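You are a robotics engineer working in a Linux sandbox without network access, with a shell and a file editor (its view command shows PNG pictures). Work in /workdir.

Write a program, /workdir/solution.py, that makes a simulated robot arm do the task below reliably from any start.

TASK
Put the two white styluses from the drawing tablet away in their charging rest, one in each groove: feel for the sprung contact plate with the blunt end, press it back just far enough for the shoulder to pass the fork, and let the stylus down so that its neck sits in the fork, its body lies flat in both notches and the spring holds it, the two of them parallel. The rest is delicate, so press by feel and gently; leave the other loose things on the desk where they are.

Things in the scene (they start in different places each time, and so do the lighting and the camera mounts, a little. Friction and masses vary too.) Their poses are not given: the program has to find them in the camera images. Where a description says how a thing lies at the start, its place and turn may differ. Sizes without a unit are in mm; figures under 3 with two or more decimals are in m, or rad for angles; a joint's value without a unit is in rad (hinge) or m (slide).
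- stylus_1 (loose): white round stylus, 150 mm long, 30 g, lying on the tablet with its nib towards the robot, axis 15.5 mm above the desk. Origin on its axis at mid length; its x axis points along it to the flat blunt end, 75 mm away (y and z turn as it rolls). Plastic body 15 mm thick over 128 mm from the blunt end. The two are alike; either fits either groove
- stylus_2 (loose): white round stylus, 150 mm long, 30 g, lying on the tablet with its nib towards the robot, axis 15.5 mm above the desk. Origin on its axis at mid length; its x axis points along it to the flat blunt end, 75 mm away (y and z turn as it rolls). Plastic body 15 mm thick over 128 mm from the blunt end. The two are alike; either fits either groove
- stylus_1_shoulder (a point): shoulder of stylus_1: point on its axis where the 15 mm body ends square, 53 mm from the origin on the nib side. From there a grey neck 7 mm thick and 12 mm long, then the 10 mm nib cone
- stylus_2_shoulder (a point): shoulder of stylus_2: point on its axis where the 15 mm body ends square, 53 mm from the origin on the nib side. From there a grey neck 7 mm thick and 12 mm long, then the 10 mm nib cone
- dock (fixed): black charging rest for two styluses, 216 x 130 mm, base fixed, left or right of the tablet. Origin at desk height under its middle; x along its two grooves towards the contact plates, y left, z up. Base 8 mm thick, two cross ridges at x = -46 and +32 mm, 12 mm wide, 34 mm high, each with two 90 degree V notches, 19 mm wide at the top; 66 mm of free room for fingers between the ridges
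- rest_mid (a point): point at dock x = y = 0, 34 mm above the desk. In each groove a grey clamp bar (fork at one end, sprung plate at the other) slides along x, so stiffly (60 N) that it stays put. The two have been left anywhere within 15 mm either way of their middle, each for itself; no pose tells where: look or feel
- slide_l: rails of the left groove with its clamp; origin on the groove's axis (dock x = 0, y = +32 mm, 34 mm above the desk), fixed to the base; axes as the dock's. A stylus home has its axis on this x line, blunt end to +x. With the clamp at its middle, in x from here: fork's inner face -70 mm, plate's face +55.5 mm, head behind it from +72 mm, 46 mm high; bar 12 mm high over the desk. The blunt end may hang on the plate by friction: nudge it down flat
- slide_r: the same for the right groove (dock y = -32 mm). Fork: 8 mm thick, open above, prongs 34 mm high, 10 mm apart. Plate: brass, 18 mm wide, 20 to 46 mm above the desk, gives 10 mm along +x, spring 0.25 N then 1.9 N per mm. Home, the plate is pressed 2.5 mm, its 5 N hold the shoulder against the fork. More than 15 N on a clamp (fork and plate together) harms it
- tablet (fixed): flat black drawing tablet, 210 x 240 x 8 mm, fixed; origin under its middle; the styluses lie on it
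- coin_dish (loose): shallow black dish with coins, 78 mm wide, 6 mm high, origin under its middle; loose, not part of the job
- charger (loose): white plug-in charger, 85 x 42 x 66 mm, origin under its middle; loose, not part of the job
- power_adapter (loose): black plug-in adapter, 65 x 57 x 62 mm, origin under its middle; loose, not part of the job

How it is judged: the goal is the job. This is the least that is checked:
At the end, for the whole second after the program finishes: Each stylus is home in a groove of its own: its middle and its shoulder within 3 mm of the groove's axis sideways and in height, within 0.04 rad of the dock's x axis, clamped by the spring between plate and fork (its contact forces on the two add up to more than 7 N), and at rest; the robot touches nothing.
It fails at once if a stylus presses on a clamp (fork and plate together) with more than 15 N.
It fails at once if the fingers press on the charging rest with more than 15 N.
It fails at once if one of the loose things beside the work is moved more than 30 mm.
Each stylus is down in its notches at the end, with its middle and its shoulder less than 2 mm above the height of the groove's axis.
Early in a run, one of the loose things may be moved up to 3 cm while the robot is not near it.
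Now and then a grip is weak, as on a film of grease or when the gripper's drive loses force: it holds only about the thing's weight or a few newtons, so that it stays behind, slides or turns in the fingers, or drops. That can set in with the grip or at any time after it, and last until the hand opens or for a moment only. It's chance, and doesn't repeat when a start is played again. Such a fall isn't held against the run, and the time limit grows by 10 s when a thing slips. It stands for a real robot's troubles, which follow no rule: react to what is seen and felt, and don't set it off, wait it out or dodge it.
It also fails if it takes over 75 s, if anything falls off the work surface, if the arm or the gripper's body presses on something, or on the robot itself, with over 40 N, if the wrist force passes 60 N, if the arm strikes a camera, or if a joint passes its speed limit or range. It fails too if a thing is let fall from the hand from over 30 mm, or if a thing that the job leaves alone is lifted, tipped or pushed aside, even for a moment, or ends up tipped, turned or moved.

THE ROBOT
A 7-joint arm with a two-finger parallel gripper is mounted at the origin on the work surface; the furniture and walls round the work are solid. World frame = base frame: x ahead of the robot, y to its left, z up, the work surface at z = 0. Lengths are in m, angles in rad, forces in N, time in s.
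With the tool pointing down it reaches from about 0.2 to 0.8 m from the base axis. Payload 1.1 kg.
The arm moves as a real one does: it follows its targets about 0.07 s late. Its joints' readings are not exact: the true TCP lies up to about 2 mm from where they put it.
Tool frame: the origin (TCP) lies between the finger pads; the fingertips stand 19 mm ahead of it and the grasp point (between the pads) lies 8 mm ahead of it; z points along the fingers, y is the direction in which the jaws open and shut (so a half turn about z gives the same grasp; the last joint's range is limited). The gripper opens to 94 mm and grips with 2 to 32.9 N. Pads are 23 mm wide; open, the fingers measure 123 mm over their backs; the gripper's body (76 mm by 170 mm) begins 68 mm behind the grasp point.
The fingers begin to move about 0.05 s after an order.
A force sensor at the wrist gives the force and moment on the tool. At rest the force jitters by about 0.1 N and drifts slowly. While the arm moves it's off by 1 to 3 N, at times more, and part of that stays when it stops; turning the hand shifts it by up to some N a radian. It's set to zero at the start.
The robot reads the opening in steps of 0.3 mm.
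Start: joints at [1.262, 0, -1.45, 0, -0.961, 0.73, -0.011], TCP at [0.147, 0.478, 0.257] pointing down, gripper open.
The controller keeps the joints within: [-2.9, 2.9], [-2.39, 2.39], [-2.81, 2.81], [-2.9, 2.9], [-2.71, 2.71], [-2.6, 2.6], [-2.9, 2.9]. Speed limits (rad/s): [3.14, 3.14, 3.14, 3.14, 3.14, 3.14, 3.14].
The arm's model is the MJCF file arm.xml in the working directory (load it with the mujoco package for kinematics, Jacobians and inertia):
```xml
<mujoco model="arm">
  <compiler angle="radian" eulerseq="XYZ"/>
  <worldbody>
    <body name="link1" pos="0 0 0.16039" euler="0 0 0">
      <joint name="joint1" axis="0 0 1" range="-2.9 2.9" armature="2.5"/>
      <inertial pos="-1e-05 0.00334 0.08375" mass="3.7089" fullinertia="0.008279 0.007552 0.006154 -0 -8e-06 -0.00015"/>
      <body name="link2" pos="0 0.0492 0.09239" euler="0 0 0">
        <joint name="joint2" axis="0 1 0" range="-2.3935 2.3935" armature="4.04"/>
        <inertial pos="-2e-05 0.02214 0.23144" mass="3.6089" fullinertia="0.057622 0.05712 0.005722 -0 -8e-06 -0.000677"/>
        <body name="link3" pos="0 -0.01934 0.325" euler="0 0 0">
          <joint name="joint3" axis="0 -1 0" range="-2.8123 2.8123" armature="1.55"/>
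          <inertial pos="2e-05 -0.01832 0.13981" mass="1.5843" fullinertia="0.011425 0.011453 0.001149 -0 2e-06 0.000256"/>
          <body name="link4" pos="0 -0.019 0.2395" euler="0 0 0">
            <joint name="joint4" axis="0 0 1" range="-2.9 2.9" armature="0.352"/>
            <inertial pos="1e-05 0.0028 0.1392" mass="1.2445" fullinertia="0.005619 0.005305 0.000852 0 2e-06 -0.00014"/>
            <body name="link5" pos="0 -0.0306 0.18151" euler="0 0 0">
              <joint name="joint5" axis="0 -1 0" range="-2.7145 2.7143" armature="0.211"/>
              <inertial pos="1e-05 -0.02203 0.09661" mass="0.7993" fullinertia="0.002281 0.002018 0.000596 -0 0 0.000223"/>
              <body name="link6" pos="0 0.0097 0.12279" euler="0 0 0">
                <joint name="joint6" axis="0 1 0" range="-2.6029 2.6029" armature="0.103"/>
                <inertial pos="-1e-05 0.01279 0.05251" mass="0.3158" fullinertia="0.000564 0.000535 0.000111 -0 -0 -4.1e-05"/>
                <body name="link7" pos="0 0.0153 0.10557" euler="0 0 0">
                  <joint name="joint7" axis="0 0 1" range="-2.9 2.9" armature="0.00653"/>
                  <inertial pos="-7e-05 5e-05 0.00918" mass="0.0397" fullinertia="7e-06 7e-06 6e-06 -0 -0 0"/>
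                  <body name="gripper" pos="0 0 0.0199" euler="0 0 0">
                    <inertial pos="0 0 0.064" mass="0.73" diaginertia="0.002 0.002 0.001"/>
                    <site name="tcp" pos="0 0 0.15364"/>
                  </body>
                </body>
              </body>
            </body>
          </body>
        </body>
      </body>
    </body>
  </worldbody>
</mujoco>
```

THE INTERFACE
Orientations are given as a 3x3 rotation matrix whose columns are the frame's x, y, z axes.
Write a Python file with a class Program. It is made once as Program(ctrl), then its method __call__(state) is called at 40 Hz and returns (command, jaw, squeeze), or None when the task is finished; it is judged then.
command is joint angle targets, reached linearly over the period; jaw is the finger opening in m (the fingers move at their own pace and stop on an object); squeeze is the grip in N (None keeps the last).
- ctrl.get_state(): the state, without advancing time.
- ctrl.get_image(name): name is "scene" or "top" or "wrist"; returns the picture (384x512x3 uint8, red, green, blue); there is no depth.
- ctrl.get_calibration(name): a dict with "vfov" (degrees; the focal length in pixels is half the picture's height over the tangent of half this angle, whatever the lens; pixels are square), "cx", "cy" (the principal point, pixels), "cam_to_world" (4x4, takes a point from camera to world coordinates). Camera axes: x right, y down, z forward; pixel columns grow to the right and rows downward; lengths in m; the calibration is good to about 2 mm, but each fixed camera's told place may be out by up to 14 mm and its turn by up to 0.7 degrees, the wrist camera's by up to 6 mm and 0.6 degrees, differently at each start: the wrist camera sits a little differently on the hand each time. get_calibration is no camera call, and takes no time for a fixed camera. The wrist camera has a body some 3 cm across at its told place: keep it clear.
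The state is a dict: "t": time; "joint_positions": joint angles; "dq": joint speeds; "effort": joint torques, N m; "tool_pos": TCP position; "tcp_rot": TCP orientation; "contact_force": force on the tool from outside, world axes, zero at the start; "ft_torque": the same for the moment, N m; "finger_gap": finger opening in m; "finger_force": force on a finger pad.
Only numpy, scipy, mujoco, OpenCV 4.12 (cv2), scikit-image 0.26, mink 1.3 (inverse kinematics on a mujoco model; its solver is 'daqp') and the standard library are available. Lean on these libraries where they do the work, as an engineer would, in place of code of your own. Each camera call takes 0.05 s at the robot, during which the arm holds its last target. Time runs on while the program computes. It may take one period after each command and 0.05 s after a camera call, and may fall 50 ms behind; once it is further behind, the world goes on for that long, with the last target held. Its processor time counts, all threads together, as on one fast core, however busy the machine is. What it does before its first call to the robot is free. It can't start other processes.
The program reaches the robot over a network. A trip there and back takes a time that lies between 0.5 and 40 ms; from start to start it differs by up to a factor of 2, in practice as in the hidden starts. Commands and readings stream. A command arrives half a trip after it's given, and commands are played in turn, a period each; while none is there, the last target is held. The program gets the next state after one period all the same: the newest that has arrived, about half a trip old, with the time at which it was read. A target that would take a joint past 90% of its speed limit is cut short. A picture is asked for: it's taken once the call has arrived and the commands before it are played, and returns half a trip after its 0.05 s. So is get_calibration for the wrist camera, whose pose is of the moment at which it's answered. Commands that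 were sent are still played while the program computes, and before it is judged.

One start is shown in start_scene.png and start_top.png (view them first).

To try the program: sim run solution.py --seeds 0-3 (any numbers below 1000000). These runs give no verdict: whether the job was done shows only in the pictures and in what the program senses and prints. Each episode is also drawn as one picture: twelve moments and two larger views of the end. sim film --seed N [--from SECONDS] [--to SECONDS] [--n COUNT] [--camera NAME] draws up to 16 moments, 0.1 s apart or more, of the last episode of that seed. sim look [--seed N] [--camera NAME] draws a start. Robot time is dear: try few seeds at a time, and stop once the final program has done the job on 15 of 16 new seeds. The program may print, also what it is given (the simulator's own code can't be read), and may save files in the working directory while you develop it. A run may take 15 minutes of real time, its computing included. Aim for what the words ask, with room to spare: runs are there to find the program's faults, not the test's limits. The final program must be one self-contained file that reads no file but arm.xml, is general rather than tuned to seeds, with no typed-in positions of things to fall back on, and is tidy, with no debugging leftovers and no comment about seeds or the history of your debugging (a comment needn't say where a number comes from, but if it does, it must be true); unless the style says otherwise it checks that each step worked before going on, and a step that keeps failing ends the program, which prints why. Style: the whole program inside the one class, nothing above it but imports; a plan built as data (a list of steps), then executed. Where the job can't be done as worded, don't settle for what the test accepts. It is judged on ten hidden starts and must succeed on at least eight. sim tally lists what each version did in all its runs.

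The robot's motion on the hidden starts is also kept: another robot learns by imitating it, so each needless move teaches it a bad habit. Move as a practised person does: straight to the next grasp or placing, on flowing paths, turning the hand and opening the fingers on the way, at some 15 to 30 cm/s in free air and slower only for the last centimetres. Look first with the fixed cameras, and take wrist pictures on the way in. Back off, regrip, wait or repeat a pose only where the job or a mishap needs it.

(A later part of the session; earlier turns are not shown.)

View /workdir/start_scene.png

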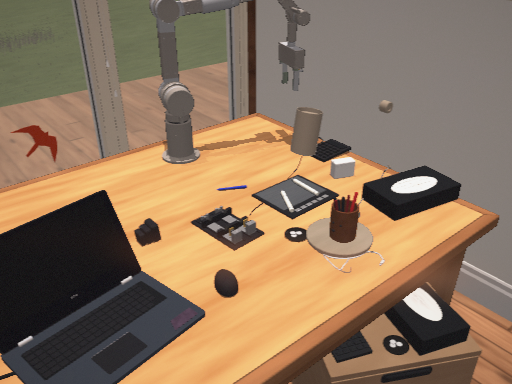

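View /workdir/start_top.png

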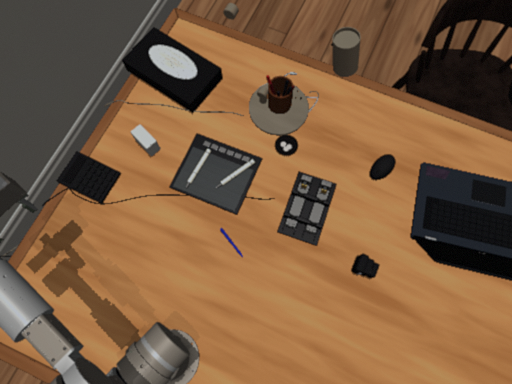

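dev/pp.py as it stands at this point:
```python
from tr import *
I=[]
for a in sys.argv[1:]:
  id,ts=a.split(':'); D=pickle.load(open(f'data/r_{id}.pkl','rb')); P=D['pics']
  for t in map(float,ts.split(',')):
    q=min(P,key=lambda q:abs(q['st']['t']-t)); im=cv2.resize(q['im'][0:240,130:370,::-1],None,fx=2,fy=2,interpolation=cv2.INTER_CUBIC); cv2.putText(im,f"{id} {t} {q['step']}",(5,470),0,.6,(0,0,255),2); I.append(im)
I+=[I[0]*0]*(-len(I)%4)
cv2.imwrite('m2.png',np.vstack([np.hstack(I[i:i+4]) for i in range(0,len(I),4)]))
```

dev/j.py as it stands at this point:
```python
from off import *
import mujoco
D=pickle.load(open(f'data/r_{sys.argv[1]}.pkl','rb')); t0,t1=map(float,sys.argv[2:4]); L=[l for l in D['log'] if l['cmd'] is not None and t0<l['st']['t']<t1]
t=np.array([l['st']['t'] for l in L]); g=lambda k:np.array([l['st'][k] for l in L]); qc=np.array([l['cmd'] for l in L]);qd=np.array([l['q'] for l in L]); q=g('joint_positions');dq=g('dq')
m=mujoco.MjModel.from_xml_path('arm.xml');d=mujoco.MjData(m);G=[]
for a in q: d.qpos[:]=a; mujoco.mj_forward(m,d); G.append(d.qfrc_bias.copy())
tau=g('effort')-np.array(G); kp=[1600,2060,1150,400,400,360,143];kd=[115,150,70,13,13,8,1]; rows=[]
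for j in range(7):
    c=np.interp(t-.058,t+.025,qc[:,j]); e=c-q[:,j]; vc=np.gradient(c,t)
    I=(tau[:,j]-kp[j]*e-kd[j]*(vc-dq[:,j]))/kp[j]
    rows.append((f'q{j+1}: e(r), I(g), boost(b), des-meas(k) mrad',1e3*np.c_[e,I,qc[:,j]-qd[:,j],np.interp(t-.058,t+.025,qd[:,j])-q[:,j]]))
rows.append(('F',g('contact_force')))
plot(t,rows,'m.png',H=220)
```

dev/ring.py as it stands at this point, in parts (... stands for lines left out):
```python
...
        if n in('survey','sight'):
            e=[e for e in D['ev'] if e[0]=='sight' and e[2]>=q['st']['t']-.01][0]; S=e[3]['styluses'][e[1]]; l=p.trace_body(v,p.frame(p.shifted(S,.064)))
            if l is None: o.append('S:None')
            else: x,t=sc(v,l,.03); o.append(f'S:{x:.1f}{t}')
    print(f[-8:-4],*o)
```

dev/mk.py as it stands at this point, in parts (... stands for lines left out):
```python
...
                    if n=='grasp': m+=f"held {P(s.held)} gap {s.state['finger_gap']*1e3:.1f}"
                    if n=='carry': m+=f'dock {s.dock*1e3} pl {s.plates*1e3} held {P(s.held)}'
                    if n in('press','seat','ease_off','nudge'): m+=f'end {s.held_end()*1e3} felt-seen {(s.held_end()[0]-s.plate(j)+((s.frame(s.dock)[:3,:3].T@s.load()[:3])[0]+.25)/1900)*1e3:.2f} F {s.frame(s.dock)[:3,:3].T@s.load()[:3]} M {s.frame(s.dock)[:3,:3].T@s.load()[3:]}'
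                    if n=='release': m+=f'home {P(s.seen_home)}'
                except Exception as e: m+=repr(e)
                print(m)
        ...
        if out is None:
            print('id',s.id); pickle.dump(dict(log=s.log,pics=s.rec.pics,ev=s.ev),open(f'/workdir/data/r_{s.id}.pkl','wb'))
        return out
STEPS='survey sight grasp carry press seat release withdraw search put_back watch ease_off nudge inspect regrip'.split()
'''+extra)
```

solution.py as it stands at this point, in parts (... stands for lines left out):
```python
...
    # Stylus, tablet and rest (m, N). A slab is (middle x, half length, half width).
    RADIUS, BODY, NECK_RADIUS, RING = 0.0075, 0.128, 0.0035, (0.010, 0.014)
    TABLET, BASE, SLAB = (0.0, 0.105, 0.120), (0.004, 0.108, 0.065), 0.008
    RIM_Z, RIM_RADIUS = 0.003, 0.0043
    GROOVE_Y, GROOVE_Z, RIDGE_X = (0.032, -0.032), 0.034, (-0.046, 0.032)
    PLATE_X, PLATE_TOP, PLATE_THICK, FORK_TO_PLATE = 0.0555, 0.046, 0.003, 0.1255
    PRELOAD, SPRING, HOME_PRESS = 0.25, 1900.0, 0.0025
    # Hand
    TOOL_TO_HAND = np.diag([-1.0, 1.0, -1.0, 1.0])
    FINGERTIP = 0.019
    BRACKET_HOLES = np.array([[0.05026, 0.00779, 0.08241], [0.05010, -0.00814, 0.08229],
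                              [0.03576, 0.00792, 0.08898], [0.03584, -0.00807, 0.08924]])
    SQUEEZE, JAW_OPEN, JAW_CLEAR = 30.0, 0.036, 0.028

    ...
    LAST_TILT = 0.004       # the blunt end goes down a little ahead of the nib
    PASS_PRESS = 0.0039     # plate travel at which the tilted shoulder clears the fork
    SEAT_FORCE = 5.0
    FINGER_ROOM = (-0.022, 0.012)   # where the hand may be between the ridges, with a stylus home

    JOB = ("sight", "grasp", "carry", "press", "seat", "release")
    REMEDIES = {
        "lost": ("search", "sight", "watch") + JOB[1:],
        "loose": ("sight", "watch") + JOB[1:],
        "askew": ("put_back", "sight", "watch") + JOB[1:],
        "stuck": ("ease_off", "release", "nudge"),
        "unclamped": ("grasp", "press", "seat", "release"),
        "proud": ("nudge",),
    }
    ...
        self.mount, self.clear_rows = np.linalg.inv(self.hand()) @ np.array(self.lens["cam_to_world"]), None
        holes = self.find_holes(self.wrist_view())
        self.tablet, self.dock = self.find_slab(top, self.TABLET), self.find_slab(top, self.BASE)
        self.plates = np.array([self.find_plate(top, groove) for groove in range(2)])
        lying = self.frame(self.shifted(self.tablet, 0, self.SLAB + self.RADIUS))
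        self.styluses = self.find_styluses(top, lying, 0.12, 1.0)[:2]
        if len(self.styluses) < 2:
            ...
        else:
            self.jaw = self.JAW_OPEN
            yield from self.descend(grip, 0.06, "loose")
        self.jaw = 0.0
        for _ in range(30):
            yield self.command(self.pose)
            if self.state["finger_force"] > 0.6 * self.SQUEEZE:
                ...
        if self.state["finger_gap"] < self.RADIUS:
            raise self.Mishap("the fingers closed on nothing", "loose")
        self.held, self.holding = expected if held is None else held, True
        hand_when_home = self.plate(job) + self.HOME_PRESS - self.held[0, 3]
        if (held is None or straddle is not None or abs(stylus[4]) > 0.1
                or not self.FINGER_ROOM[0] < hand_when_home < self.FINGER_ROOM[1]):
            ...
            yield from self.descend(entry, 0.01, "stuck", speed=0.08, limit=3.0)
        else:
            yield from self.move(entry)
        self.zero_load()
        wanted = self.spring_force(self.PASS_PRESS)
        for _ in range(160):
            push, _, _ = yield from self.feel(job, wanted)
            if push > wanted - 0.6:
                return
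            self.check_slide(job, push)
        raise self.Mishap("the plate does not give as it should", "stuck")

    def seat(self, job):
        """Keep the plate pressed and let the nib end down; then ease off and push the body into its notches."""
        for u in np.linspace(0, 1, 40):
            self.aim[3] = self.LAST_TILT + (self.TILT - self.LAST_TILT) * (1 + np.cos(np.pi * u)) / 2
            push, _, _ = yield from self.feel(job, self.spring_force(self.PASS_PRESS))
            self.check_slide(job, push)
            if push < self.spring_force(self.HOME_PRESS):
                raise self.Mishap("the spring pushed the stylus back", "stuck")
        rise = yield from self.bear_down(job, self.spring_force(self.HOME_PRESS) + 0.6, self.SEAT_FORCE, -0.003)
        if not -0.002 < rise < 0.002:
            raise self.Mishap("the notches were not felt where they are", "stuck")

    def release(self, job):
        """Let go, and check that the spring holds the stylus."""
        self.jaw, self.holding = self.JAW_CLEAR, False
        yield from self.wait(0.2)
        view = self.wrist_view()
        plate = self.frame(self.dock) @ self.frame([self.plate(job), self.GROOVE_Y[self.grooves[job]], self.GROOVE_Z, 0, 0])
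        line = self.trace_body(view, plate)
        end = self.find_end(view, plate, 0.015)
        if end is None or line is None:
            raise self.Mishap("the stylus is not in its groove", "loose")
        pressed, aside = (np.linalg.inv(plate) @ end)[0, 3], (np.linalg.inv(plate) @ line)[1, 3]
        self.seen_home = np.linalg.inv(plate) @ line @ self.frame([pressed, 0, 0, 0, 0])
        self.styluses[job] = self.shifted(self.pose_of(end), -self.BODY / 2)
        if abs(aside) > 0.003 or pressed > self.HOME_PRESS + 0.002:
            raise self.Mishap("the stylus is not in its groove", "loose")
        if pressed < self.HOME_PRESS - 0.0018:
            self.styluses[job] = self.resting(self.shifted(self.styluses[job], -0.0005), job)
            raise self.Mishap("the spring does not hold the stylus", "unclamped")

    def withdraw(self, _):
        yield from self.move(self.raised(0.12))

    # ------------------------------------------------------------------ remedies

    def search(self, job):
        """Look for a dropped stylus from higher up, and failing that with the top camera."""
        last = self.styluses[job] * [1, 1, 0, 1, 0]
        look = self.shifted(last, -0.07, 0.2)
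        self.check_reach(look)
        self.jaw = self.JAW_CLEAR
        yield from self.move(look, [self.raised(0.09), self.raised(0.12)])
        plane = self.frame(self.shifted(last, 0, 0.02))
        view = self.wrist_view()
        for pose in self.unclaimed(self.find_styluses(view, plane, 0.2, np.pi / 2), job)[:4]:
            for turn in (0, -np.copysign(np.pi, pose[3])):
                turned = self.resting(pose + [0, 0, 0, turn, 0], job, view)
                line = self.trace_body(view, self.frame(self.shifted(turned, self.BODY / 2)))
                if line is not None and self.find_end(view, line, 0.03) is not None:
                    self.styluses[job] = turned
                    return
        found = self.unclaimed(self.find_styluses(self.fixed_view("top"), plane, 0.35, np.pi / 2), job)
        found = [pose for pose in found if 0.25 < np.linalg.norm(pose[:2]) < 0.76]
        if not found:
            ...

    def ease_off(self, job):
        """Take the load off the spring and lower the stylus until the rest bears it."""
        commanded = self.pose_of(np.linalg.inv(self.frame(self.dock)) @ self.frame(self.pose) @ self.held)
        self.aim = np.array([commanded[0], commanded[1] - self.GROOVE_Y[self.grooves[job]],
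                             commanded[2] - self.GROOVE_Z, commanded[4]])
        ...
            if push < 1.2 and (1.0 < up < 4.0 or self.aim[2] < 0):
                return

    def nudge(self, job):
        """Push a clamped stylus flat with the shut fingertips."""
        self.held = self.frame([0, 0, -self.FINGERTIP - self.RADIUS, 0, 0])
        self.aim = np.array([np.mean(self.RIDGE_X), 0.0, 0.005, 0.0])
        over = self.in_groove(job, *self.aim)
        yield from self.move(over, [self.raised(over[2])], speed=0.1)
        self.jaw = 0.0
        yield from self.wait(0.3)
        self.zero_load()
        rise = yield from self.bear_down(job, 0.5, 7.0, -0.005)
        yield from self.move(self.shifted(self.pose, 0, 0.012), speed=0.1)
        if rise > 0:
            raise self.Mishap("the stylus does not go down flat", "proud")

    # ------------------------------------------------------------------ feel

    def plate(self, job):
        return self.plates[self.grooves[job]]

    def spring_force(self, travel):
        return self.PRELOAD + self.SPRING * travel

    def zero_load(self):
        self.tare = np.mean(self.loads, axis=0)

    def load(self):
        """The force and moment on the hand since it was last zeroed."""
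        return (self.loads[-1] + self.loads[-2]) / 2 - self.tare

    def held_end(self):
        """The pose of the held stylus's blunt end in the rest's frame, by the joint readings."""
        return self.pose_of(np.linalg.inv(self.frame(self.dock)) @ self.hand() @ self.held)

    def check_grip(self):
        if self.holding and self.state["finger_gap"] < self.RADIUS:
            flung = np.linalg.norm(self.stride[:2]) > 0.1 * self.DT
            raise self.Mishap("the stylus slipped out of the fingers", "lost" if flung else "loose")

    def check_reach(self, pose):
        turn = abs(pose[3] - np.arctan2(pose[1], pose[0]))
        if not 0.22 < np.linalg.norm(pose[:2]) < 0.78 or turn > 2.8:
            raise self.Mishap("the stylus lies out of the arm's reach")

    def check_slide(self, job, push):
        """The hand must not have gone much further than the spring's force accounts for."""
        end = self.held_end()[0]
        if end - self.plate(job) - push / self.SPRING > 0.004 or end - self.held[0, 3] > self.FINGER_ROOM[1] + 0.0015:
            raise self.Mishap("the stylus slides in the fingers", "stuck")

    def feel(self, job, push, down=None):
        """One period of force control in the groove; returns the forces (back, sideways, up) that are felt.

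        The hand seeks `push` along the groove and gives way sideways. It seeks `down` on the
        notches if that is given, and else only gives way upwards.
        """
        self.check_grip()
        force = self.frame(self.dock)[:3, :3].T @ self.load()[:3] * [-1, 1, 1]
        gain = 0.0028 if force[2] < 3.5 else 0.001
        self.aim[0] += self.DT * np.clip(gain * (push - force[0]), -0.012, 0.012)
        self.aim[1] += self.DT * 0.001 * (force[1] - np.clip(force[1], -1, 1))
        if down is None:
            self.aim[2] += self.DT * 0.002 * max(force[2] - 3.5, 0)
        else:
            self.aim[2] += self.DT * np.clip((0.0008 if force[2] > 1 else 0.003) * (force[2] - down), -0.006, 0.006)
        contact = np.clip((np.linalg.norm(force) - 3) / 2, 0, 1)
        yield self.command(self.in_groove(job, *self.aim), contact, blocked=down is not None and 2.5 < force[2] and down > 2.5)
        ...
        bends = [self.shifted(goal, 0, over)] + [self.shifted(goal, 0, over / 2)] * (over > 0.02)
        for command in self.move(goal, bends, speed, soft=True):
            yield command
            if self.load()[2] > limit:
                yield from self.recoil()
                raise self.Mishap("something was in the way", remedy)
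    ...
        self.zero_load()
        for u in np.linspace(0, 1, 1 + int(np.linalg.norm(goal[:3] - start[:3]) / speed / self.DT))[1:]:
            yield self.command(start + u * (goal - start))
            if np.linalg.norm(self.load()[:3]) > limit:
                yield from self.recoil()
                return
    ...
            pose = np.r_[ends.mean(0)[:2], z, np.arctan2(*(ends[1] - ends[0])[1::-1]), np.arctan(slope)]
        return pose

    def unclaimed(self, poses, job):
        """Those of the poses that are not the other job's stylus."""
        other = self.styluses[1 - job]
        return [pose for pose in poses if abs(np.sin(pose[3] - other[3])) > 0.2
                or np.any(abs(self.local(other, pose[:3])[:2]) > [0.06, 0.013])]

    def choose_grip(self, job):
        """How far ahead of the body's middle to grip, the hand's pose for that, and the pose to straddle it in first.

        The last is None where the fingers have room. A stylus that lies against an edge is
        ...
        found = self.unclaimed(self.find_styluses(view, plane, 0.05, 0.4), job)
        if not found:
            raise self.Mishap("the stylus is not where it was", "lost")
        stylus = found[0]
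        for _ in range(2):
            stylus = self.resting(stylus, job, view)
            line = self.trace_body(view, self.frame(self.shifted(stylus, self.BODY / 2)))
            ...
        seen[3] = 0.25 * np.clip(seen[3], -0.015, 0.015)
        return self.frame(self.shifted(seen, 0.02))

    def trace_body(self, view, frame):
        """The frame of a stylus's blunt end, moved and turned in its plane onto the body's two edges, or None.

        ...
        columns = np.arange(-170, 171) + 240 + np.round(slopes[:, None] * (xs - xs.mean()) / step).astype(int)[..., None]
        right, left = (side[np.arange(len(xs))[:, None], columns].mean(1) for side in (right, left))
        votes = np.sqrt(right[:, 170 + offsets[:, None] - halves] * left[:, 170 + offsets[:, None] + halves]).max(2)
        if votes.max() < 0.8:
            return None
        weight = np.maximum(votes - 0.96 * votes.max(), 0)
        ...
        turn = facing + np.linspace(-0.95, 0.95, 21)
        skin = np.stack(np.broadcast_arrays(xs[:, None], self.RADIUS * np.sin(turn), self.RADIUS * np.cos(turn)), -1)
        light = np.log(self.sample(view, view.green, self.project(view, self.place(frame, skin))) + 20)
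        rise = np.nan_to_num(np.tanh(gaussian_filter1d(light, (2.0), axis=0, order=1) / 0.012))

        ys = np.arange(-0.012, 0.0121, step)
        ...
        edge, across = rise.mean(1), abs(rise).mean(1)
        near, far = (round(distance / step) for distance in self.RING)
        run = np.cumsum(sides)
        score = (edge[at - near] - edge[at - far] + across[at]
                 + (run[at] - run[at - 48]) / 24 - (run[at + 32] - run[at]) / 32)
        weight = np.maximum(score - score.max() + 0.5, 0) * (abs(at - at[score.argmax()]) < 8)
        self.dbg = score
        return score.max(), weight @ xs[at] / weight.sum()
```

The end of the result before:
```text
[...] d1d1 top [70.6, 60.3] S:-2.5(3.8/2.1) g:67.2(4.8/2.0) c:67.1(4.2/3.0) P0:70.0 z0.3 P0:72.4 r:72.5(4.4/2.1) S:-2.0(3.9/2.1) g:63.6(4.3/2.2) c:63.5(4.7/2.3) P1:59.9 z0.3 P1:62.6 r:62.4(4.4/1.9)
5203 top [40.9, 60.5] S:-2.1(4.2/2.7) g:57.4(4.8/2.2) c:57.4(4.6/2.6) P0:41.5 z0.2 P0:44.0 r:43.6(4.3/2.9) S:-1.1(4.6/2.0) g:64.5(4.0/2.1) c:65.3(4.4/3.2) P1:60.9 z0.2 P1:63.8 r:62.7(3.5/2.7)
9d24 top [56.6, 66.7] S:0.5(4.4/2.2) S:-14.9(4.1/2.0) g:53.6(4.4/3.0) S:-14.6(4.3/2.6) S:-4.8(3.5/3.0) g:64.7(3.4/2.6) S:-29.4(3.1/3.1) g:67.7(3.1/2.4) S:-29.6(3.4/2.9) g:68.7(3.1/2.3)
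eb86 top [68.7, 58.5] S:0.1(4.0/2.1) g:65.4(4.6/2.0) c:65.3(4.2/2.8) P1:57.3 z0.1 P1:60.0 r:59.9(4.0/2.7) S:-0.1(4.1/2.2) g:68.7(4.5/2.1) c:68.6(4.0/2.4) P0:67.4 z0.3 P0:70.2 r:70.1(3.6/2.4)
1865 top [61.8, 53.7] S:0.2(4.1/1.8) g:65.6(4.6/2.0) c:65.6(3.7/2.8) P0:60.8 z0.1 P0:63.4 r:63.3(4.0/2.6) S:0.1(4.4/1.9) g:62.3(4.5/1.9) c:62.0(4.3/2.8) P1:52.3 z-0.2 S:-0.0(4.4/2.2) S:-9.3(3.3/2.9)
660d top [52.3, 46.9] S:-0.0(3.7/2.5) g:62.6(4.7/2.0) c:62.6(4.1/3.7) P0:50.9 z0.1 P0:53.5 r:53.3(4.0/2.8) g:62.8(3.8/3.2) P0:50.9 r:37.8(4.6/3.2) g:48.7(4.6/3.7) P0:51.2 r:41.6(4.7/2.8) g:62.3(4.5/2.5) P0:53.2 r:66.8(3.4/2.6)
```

```bash
cd /workdir/dev; sed -i 's/^        if votes.max() < 0.8:/        self.votes = votes.max()\n        if votes.max() < 0.8:/' ../solution.py; sed -i "s/o.append(f'S:{x:.1f}{t}')/o.append(f'S:{x:.1f}{t}v{p.votes:.1f}')/" ring.py; python ring.py 20 | grep -o "^....\|S:[^ ]*" | tr '\n' ' '; python pp.py 1299:12.9 9d24:11.9,13.8 1865:21.7 660d:6.4 1299:6.6 790f:48.7 660d:22
```

View /workdir/m2.png

```text
49c6 S:-1.8(4.5/2.5)v2.0 S:-0.4(4.6/1.9)v2.4 790f S:-1.3(4.4/2.5)v2.5 S:0.4(4.0/2.5)v2.2 S:0.4(3.9/2.7)v2.2 S:0.6(4.0/2.8)v2.2 S:-0.9(4.0/2.7)v2.2 S:0.6(4.0/2.8)v2.0 S:0.0(4.2/2.9)v1.8 19f4 S:-0.9(4.3/2.4)v2.5 S:0.1(4.3/2.4)v2.7 1299 S:-2.2(4.4/1.9)v2.3 S:-5.6(2.4/2.3)v2.2 d1d1 S:-2.5(3.8/2.1)v2.4 S:-2.0(3.9/2.1)v2.7 5203 S:-2.1(4.2/2.7)v2.4 S:-1.1(4.6/2.0)v2.5 9d24 S:0.5(4.4/2.2)v2.3 S:-14.9(4.1/2.0)v2.4 S:-14.6(4.3/2.6)v2.0 S:-4.8(3.5/3.0)v1.4 S:-29.4(3.1/3.1)v1.7 S:-29.6(3.4/2.9)v1.7 eb86 S:0.1(4.0/2.1)v2.3 S:-0.1(4.1/2.2)v2.5 1865 S:0.2(4.1/1.8)v2.1 S:0.1(4.4/1.9)v2.3 S:-0.0(4.4/2.2)v2.3 S:-9.3(3.3/2.9)v2.2 660d S:-0.0(3.7/2.5)v2.1
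```

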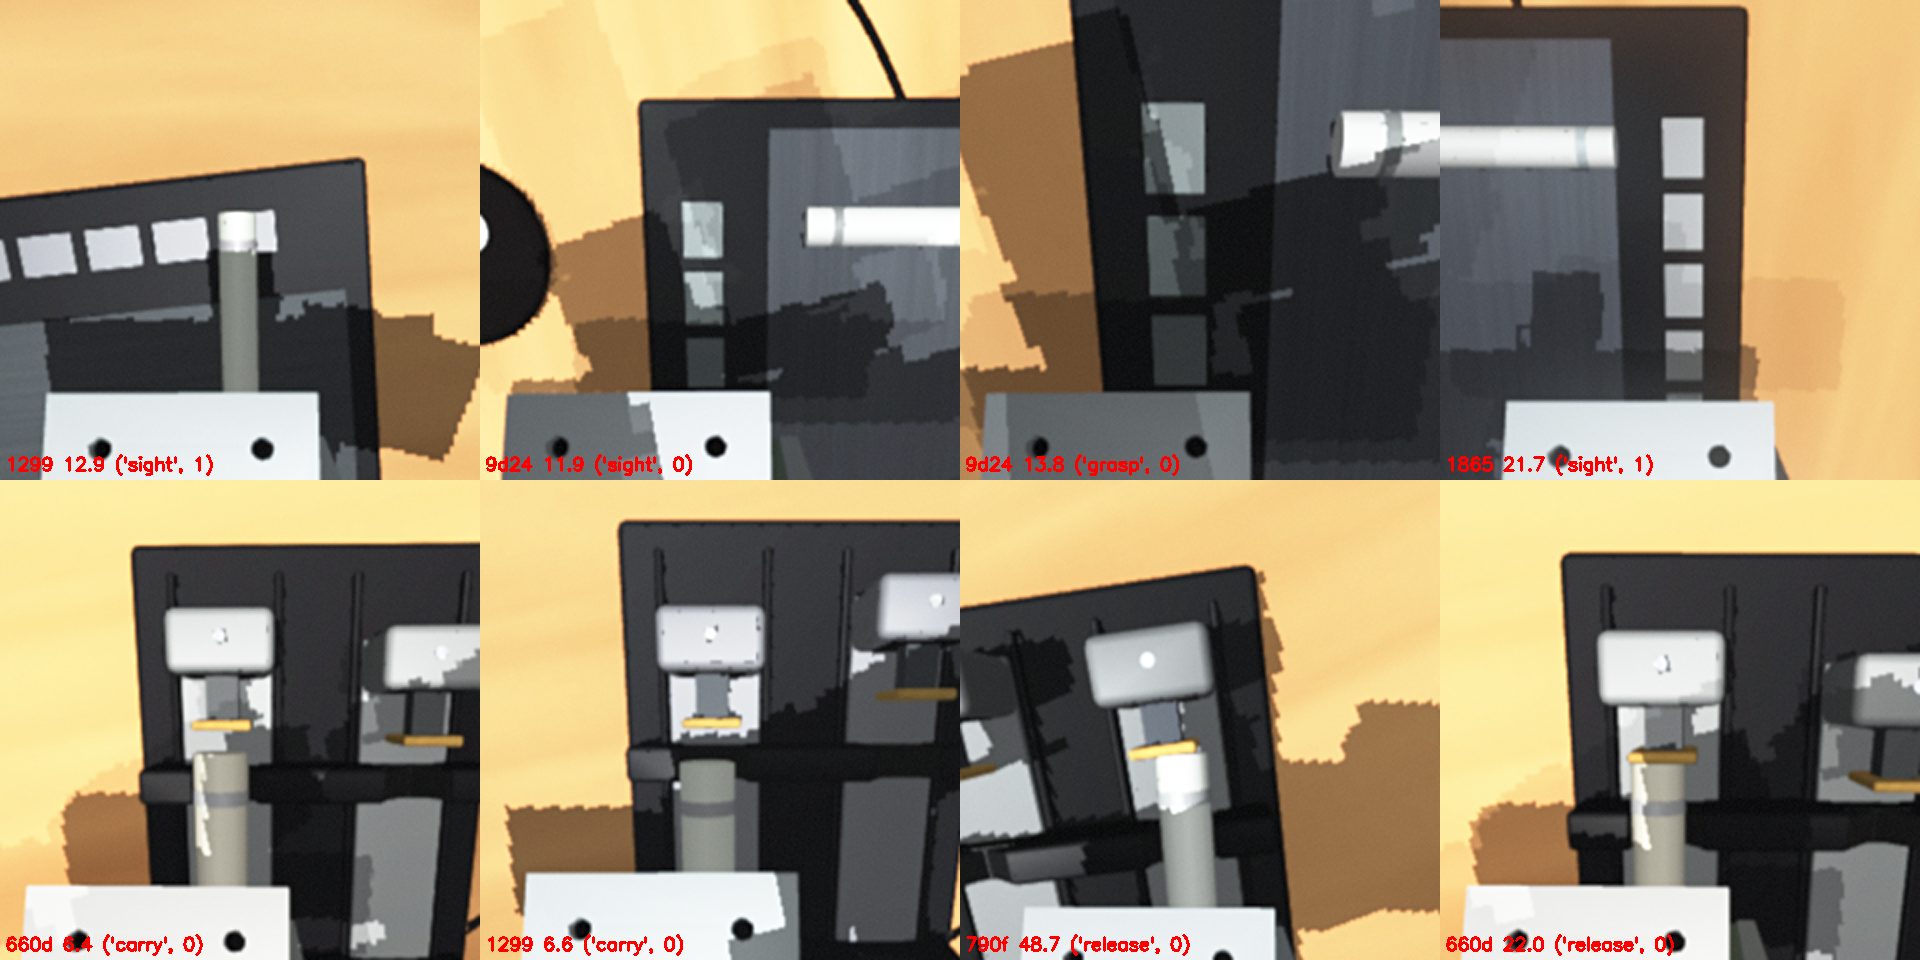

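```bash
cd /workdir; python - <<'E'
s=open('solution.py').read()
def between(a,b,new):
    global s
    i=s.index(a); j=s.index(b,i) if b else len(s); s=s[:i]+new+s[j:]
def rep(a,b):
    global s
    assert s.count(a)==1,(s.count(a),a); s=s.replace(a,b)
rep("        self.votes = votes.max()\n        if votes.max() < 0.8:","        if votes.max() < 1.2:")
rep("[[0.05026, 0.00779, 0.08241], [0.05010, -0.00814, 0.08229],","[[0.05026, 0.00805, 0.08241], [0.05010, -0.00788, 0.08229],")
rep("[0.03576, 0.00792, 0.08898], [0.03584, -0.00807, 0.08924]]","[0.03576, 0.00818, 0.08898], [0.03584, -0.00781, 0.08924]]")
rep("    RIM_Z, RIM_RADIUS = 0.003, 0.0043\n","    RIM_Z, RIM_RADIUS, BUTTON_ROW_X = 0.003, 0.0043, 0.079\n")
rep('''        score = (edge[at - near] - edge[at - far] + across[at]
                 + (run[at] - run[at - 48]) / 24 - (run[at + 32] - run[at]) / 32)
''','''        score = (np.maximum(edge[at - near], 0) + np.maximum(-edge[at - far], 0) + across[at]
                 + (run[at] - run[at - 48]) / 24 - (run[at + 32] - run[at]) / 32)
        score += 0.4 * np.exp(-(xs[at] / 0.004) ** 2)
''')
rep("(2.0), axis","2, axis")
rep("        self.plates = np.array([self.find_plate(top, groove) for groove in range(2)])\n","""        self.plates = [self.find_plate(top, groove) for groove in range(2)]
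        if None in self.plates:
            raise self.Mishap("the rest's plates are not to be seen")
""")
between("        self.jaw = 0.0\n        for _ in range(30):","    def seat(",'''        self.zero_load()
        self.jaw = 0.0
        for _ in range(30):
            yield self.command(self.pose)
            if self.state["finger_force"] > 0.6 * self.SQUEEZE:
                break
        if self.state["finger_gap"] < self.RADIUS:
            raise self.Mishap("the fingers closed on nothing", "loose")
        view = self.wrist_view()
        self.held = self.frame([self.BODY / 2 - ahead, 0, self.local(self.pose_of(view.hand), stylus[:3])[2], 0, 0])
        score, slid = self.find_end(view, view.hand @ self.held, 0.015)
        self.held[0, 3] += slid
        self.holding = True
        hand_when_home = self.plates[self.grooves[job]] + self.HOME_PRESS - self.held[0, 3]
        if (score < self.SURE or straddle is not None or abs(stylus[4]) > 0.1
                or not self.FINGER_ROOM[0] < hand_when_home < self.FINGER_ROOM[1]):
            raise self.Mishap("this grip will not do for the rest", "askew")

    def carry(self, job):
        """Bring the stylus over its groove, and look at both."""
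        over = self.in_groove(job, self.plate(job) - 0.010, 0, self.CARRY_RISE, 0)
        yield from self.move(over, [self.raised(over[2] + 0.005), self.between(over, 0.15, 0.025),
                                    self.between(over, 0.85, 0.01)])
        view = self.wrist_view()
        self.fit_dock(view)
        score, slid = self.find_end(view, view.hand @ self.held, 0.015)
        plate = self.find_plate(view, self.grooves[job])
        if score < self.SURE or abs(slid) > 0.0015 or plate is None:
            raise self.Mishap("the stylus has shifted in the fingers", "askew")
        self.plates[self.grooves[job]] = plate

    def dip(self, job):
        """Lower the stylus, blunt end first, to just in front of the plate."""
        entry = self.in_groove(job, self.plate(job) - 0.003, 0, self.ENTRY_RISE, self.TILT)
        yield from self.descend(entry, 0.01, "stuck", speed=0.08, limit=3.5)
        self.zero_load()

    def lift(self, job):
        """Raise a stylus that was gripped afresh in its groove clear of notches and fork."""
        self.take_aim(job)
        start = self.aim.copy()
        for u in np.linspace(0, 1, 16):
            self.aim[1:] = start[1:] + u * ([0, self.ENTRY_RISE, self.TILT] - start[1:])
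            yield from self.feel(job, 0.5)

    def press(self, job):
        """Feel for the plate and press it back."""
        self.take_aim(job)
        wanted = self.spring_force(self.PASS_PRESS)
        for _ in range(160):
            push, _, _ = yield from self.feel(job, wanted)
            if push > wanted - 0.6:
                return
            self.check_slide(job, push)
        raise self.Mishap("the plate does not give as it should", "stuck")

''')
rep("hand_when_home = self.plates[self.grooves[job]]","hand_when_home = self.plate(job)")
rep('"carry", "press", "seat", "release")\n','"carry", "dip", "press", "seat", "release")\n')
rep('("grasp", "press", "seat", "release")','("grasp", "lift", "press", "seat", "release")')
rep("    TRIES = 4","    TRIES = 5")
rep("    FINGER_ROOM =","    SURE = 3.0              # least score of a blunt end that is really there\n    FINGER_ROOM =")
between("        plate = self.frame(self.dock) @ self.frame([self.plate(job), self.GROOVE_Y","    def withdraw",'''        plate = self.find_plate(view, self.grooves[job])
        groove = self.frame(self.dock) @ self.frame([self.plate(job), self.GROOVE_Y[self.grooves[job]], self.GROOVE_Z, 0, 0])
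        score, end = self.find_end(view, groove, 0.015)
        self.seen_home = plate and (plate - self.plate(job)) * 1e3, end * 1e3, score
        if plate is not None and abs(plate - self.plate(job) - self.HOME_PRESS) < 0.001:
            self.styluses[job] = self.shifted(self.pose_of(groove), self.HOME_PRESS - self.BODY / 2)
        elif score > self.SURE and end < 0.001:
            self.styluses[job] = self.resting(self.shifted(self.pose_of(groove), min(end, 0) - self.BODY / 2), job)
            raise self.Mishap("the spring does not hold the stylus", "unclamped")
        else:
            raise self.Mishap("the stylus is not in its groove", "loose")

''')
between("        for pose in self.unclaimed(self.find_styluses(view, plane, 0.2","        found = self.unclaimed(self.find_styluses(self.fixed_view",'''        for pose in self.unclaimed(self.find_styluses(view, plane, 0.2, np.pi / 2), job)[:3]:
            ways = [self.trace(view, pose + [0, 0, 0, turn, 0], job) for turn in (0, -np.copysign(np.pi, pose[3]))]
            if ways[0][1] is not None:
                reversed_ = ways[1][0] > max(ways[0][0] + 0.7, self.SURE + 0.5)
                self.styluses[job] = ways[int(reversed_)][1]
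                return
''')
between("        commanded = self.pose_of(","    def nudge(",'''        self.take_aim(job)
        start = self.aim[0]
        for _ in range(60):
            self.aim[3] -= np.clip(self.aim[3] - 0.04, 0, 0.002)
            push, _, up = yield from self.feel(job, 0.3, 2.0)
            if push < 1.2 and (1.0 < up < 4.0 or self.aim[2] < 0) or self.aim[0] < start - 0.008:
                return

''')
rep('''    def check_grip(self):''','''    def take_aim(self, job):
        """Start force control from the present target: the blunt end's (x, aside, rise, tilt) in the groove."""
        x, y, z, _, tilt = self.pose_of(np.linalg.inv(self.frame(self.dock)) @ self.frame(self.pose) @ self.held)
        self.aim = np.array([x, y - self.GROOVE_Y[self.grooves[job]], z - self.GROOVE_Z, tilt])

    def check_grip(self):''')
rep("if self.load()[2] > limit:","if np.linalg.norm(self.load()[:3]) > limit:")
between("    def unclaimed(","    def choose_grip",'''    def unclaimed(self, poses, job):
        """Those of the poses that are neither the other job's stylus nor the tablet's row of buttons."""
        buttons = self.pose_of(self.frame(self.tablet) @ self.frame([self.BUTTON_ROW_X, 0, self.SLAB, np.pi / 2, 0]))
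        return [pose for pose in poses if not any(
            abs(np.sin(pose[3] - known[3])) < 0.2 and np.all(abs(self.local(known, pose[:3])[:2]) < [0.07, 0.014])
            for known in (self.styluses[1 - job], buttons))]

''')
between("        stylus = found[0]\n        for _ in range(2):","    def trace_body",'''        score, stylus = self.trace(view, found[0], job)
        if score < self.SURE - 0.5:
            raise self.Mishap("the stylus's blunt end is not to be seen", "lost")
        self.styluses[job] = stylus

    def trace(self, view, stylus, job):
        """Refine a stylus's rough pose; returns its blunt end's score and the pose, or (0, None)."""
        for _ in range(2):
            line = self.trace_body(view, self.frame(self.shifted(self.resting(stylus, job, view), self.BODY / 2)))
            if line is None:
                return 0.0, None
            score, end = self.find_end(view, line, 0.03)
            stylus = self.shifted(self.pose_of(line), end - self.BODY / 2)
        return score, self.resting(stylus, job, view)

''')
open('solution.py','w').write(s)
m=open('dev/mk.py').read()
m=m.replace("f'home {P(s.seen_home)}'","f'home {np.array(s.seen_home,float)}'").replace("put_back watch","put_back dip lift watch")
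open('dev/mk.py','w').write(m)
E
cd dev; sed -i 's/v{p.votes:.1f}//' ring.py; python ring.py 20; python j.py 660d 8.5 11
```

View /workdir/m.png

```text
49c6 top [43.0, 69.4] S:-1.8(4.8/2.6) g:67.4(4.9/2.2) c:67.4(4.5/2.2) P1:69.3 z-0.0 P1:71.9 r:71.5(4.4/2.5) S:-0.4(5.0/2.1) g:58.8(4.7/2.2) c:58.8(4.6/2.9) P0:42.9 z0.2 P0:45.5 r:45.0(4.3/2.5)
790f top [61.5, 58.6] S:-1.2(4.7/2.5) g:63.5(5.2/2.7) c:63.5(4.8/2.7) P1:57.3 z-0.3 P1:59.9 r:59.4(3.9/2.7) S:0.4(4.4/3.0) g:64.7(3.9/2.9) S:0.3(4.3/2.8) g:65.2(3.4/2.7) c:64.6(4.9/2.7) P1:57.4 z-0.4 P1:59.9 r:59.2(4.0/2.7) S:0.6(4.4/2.8) g:65.1(3.9/2.8) c:65.1(4.8/2.8) P1:57.5 z-0.3 P1:59.9 r:59.5(3.9/2.8) S:-0.9(4.4/2.9) g:64.9(2.2/2.1) c:60.8(2.5/2.4) P1:57.4 z-0.4 P1:58.6 r:55.4(3.6/2.7) S:0.6(4.4/2.9) g:61.5(3.1/2.9) c:61.3(4.5/3.1) P1:57.4 z-0.4 P:None r:64.1(3.4/2.5) S:0.0(4.6/2.9) g:81.8(2.8/2.5) c:63.9(2.9/2.1) P1:57.4 z-0.5 P1:59.8 r:44.6(2.3/2.0)
19f4 top [61.5, 58.6] S:-0.9(4.7/2.4) g:63.9(5.2/2.6) c:64.0(4.8/2.7) P1:57.3 z-0.4 P1:59.9 r:59.4(3.8/2.7) S:0.1(4.7/2.4) g:65.5(4.8/2.2) c:65.3(4.7/2.2) P0:60.4 z0.3 P0:63.0 r:62.6(3.9/2.7)
1299 top [45.2, 53.5] S:-2.1(4.7/2.5) g:58.4(4.7/2.9) c:58.3(4.5/3.6) P0:44.0 z0.1 P0:46.7 r:46.0(4.3/2.5) S:-1.2(3.4/2.4) g:62.2(5.0/2.6) c:62.1(4.8/3.1) P1:52.3 z0.4 P1:55.0 r:54.8(4.5/2.6)
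d1d1 top [70.6, 60.3] S:-2.3(4.1/2.8) g:67.1(4.9/2.3) c:67.1(4.4/3.0) P0:70.0 z0.3 P0:72.4 r:72.4(4.7/2.9) S:-1.9(4.3/2.6) g:63.6(4.7/2.4) c:63.6(5.1/2.3) P1:59.9 z0.3 P1:62.6 r:62.3(4.6/2.9)
5203 top [40.9, 60.5] S:-2.0(4.5/2.9) g:57.4(4.8/2.8) c:57.5(4.7/2.8) P0:41.4 z0.2 P0:44.0 r:43.5(4.6/3.4) S:-1.1(5.0/2.3) g:64.6(4.4/2.5) c:65.3(4.7/3.0) P1:60.9 z0.2 P1:63.8 r:62.7(3.8/2.8)
9d24 top [56.6, 66.7] S:0.5(4.8/2.3) S:-14.9(4.1/2.2) g:53.6(4.4/3.3) S:-14.6(4.3/2.6) S:-4.6(3.6/3.0) g:64.7(3.8/2.7) S:-3.4(3.3/3.1) g:67.7(3.3/2.5) S:-29.6(3.4/3.1) g:68.7(3.2/2.4)
eb86 top [68.7, 58.5] S:0.1(4.5/2.6) g:65.4(4.9/2.1) c:65.2(4.5/2.9) P1:57.3 z0.1 P1:60.0 r:59.9(4.3/2.7) S:-0.1(4.5/2.2) g:68.7(4.6/2.1) c:68.6(4.3/2.5) P0:67.4 z0.3 P0:70.2 r:70.1(3.9/2.4)
1865 top [61.8, 53.7] S:0.2(4.5/2.3) g:65.6(5.0/2.0) c:65.5(4.2/2.6) P0:60.8 z0.1 P0:63.4 r:63.2(4.3/2.7) S:0.1(4.8/2.1) g:62.4(4.8/2.1) c:62.0(4.5/2.9) P1:52.3 z-0.2 S:-0.0(4.8/2.2) S:-9.3(3.3/3.0)
660d top [52.3, 46.9] S:-0.0(4.1/2.5) g:62.6(5.0/2.6) c:62.6(4.5/3.7) P0:50.9 z0.1 P0:53.5 r:53.3(4.4/3.2) g:62.8(4.1/3.4) P0:50.9 r:37.8(4.6/3.2) g:48.7(4.6/4.1) P0:51.2 r:41.6(4.7/2.9) g:62.3(4.9/2.3) P0:53.2 r:66.8(3.4/3.0)
```

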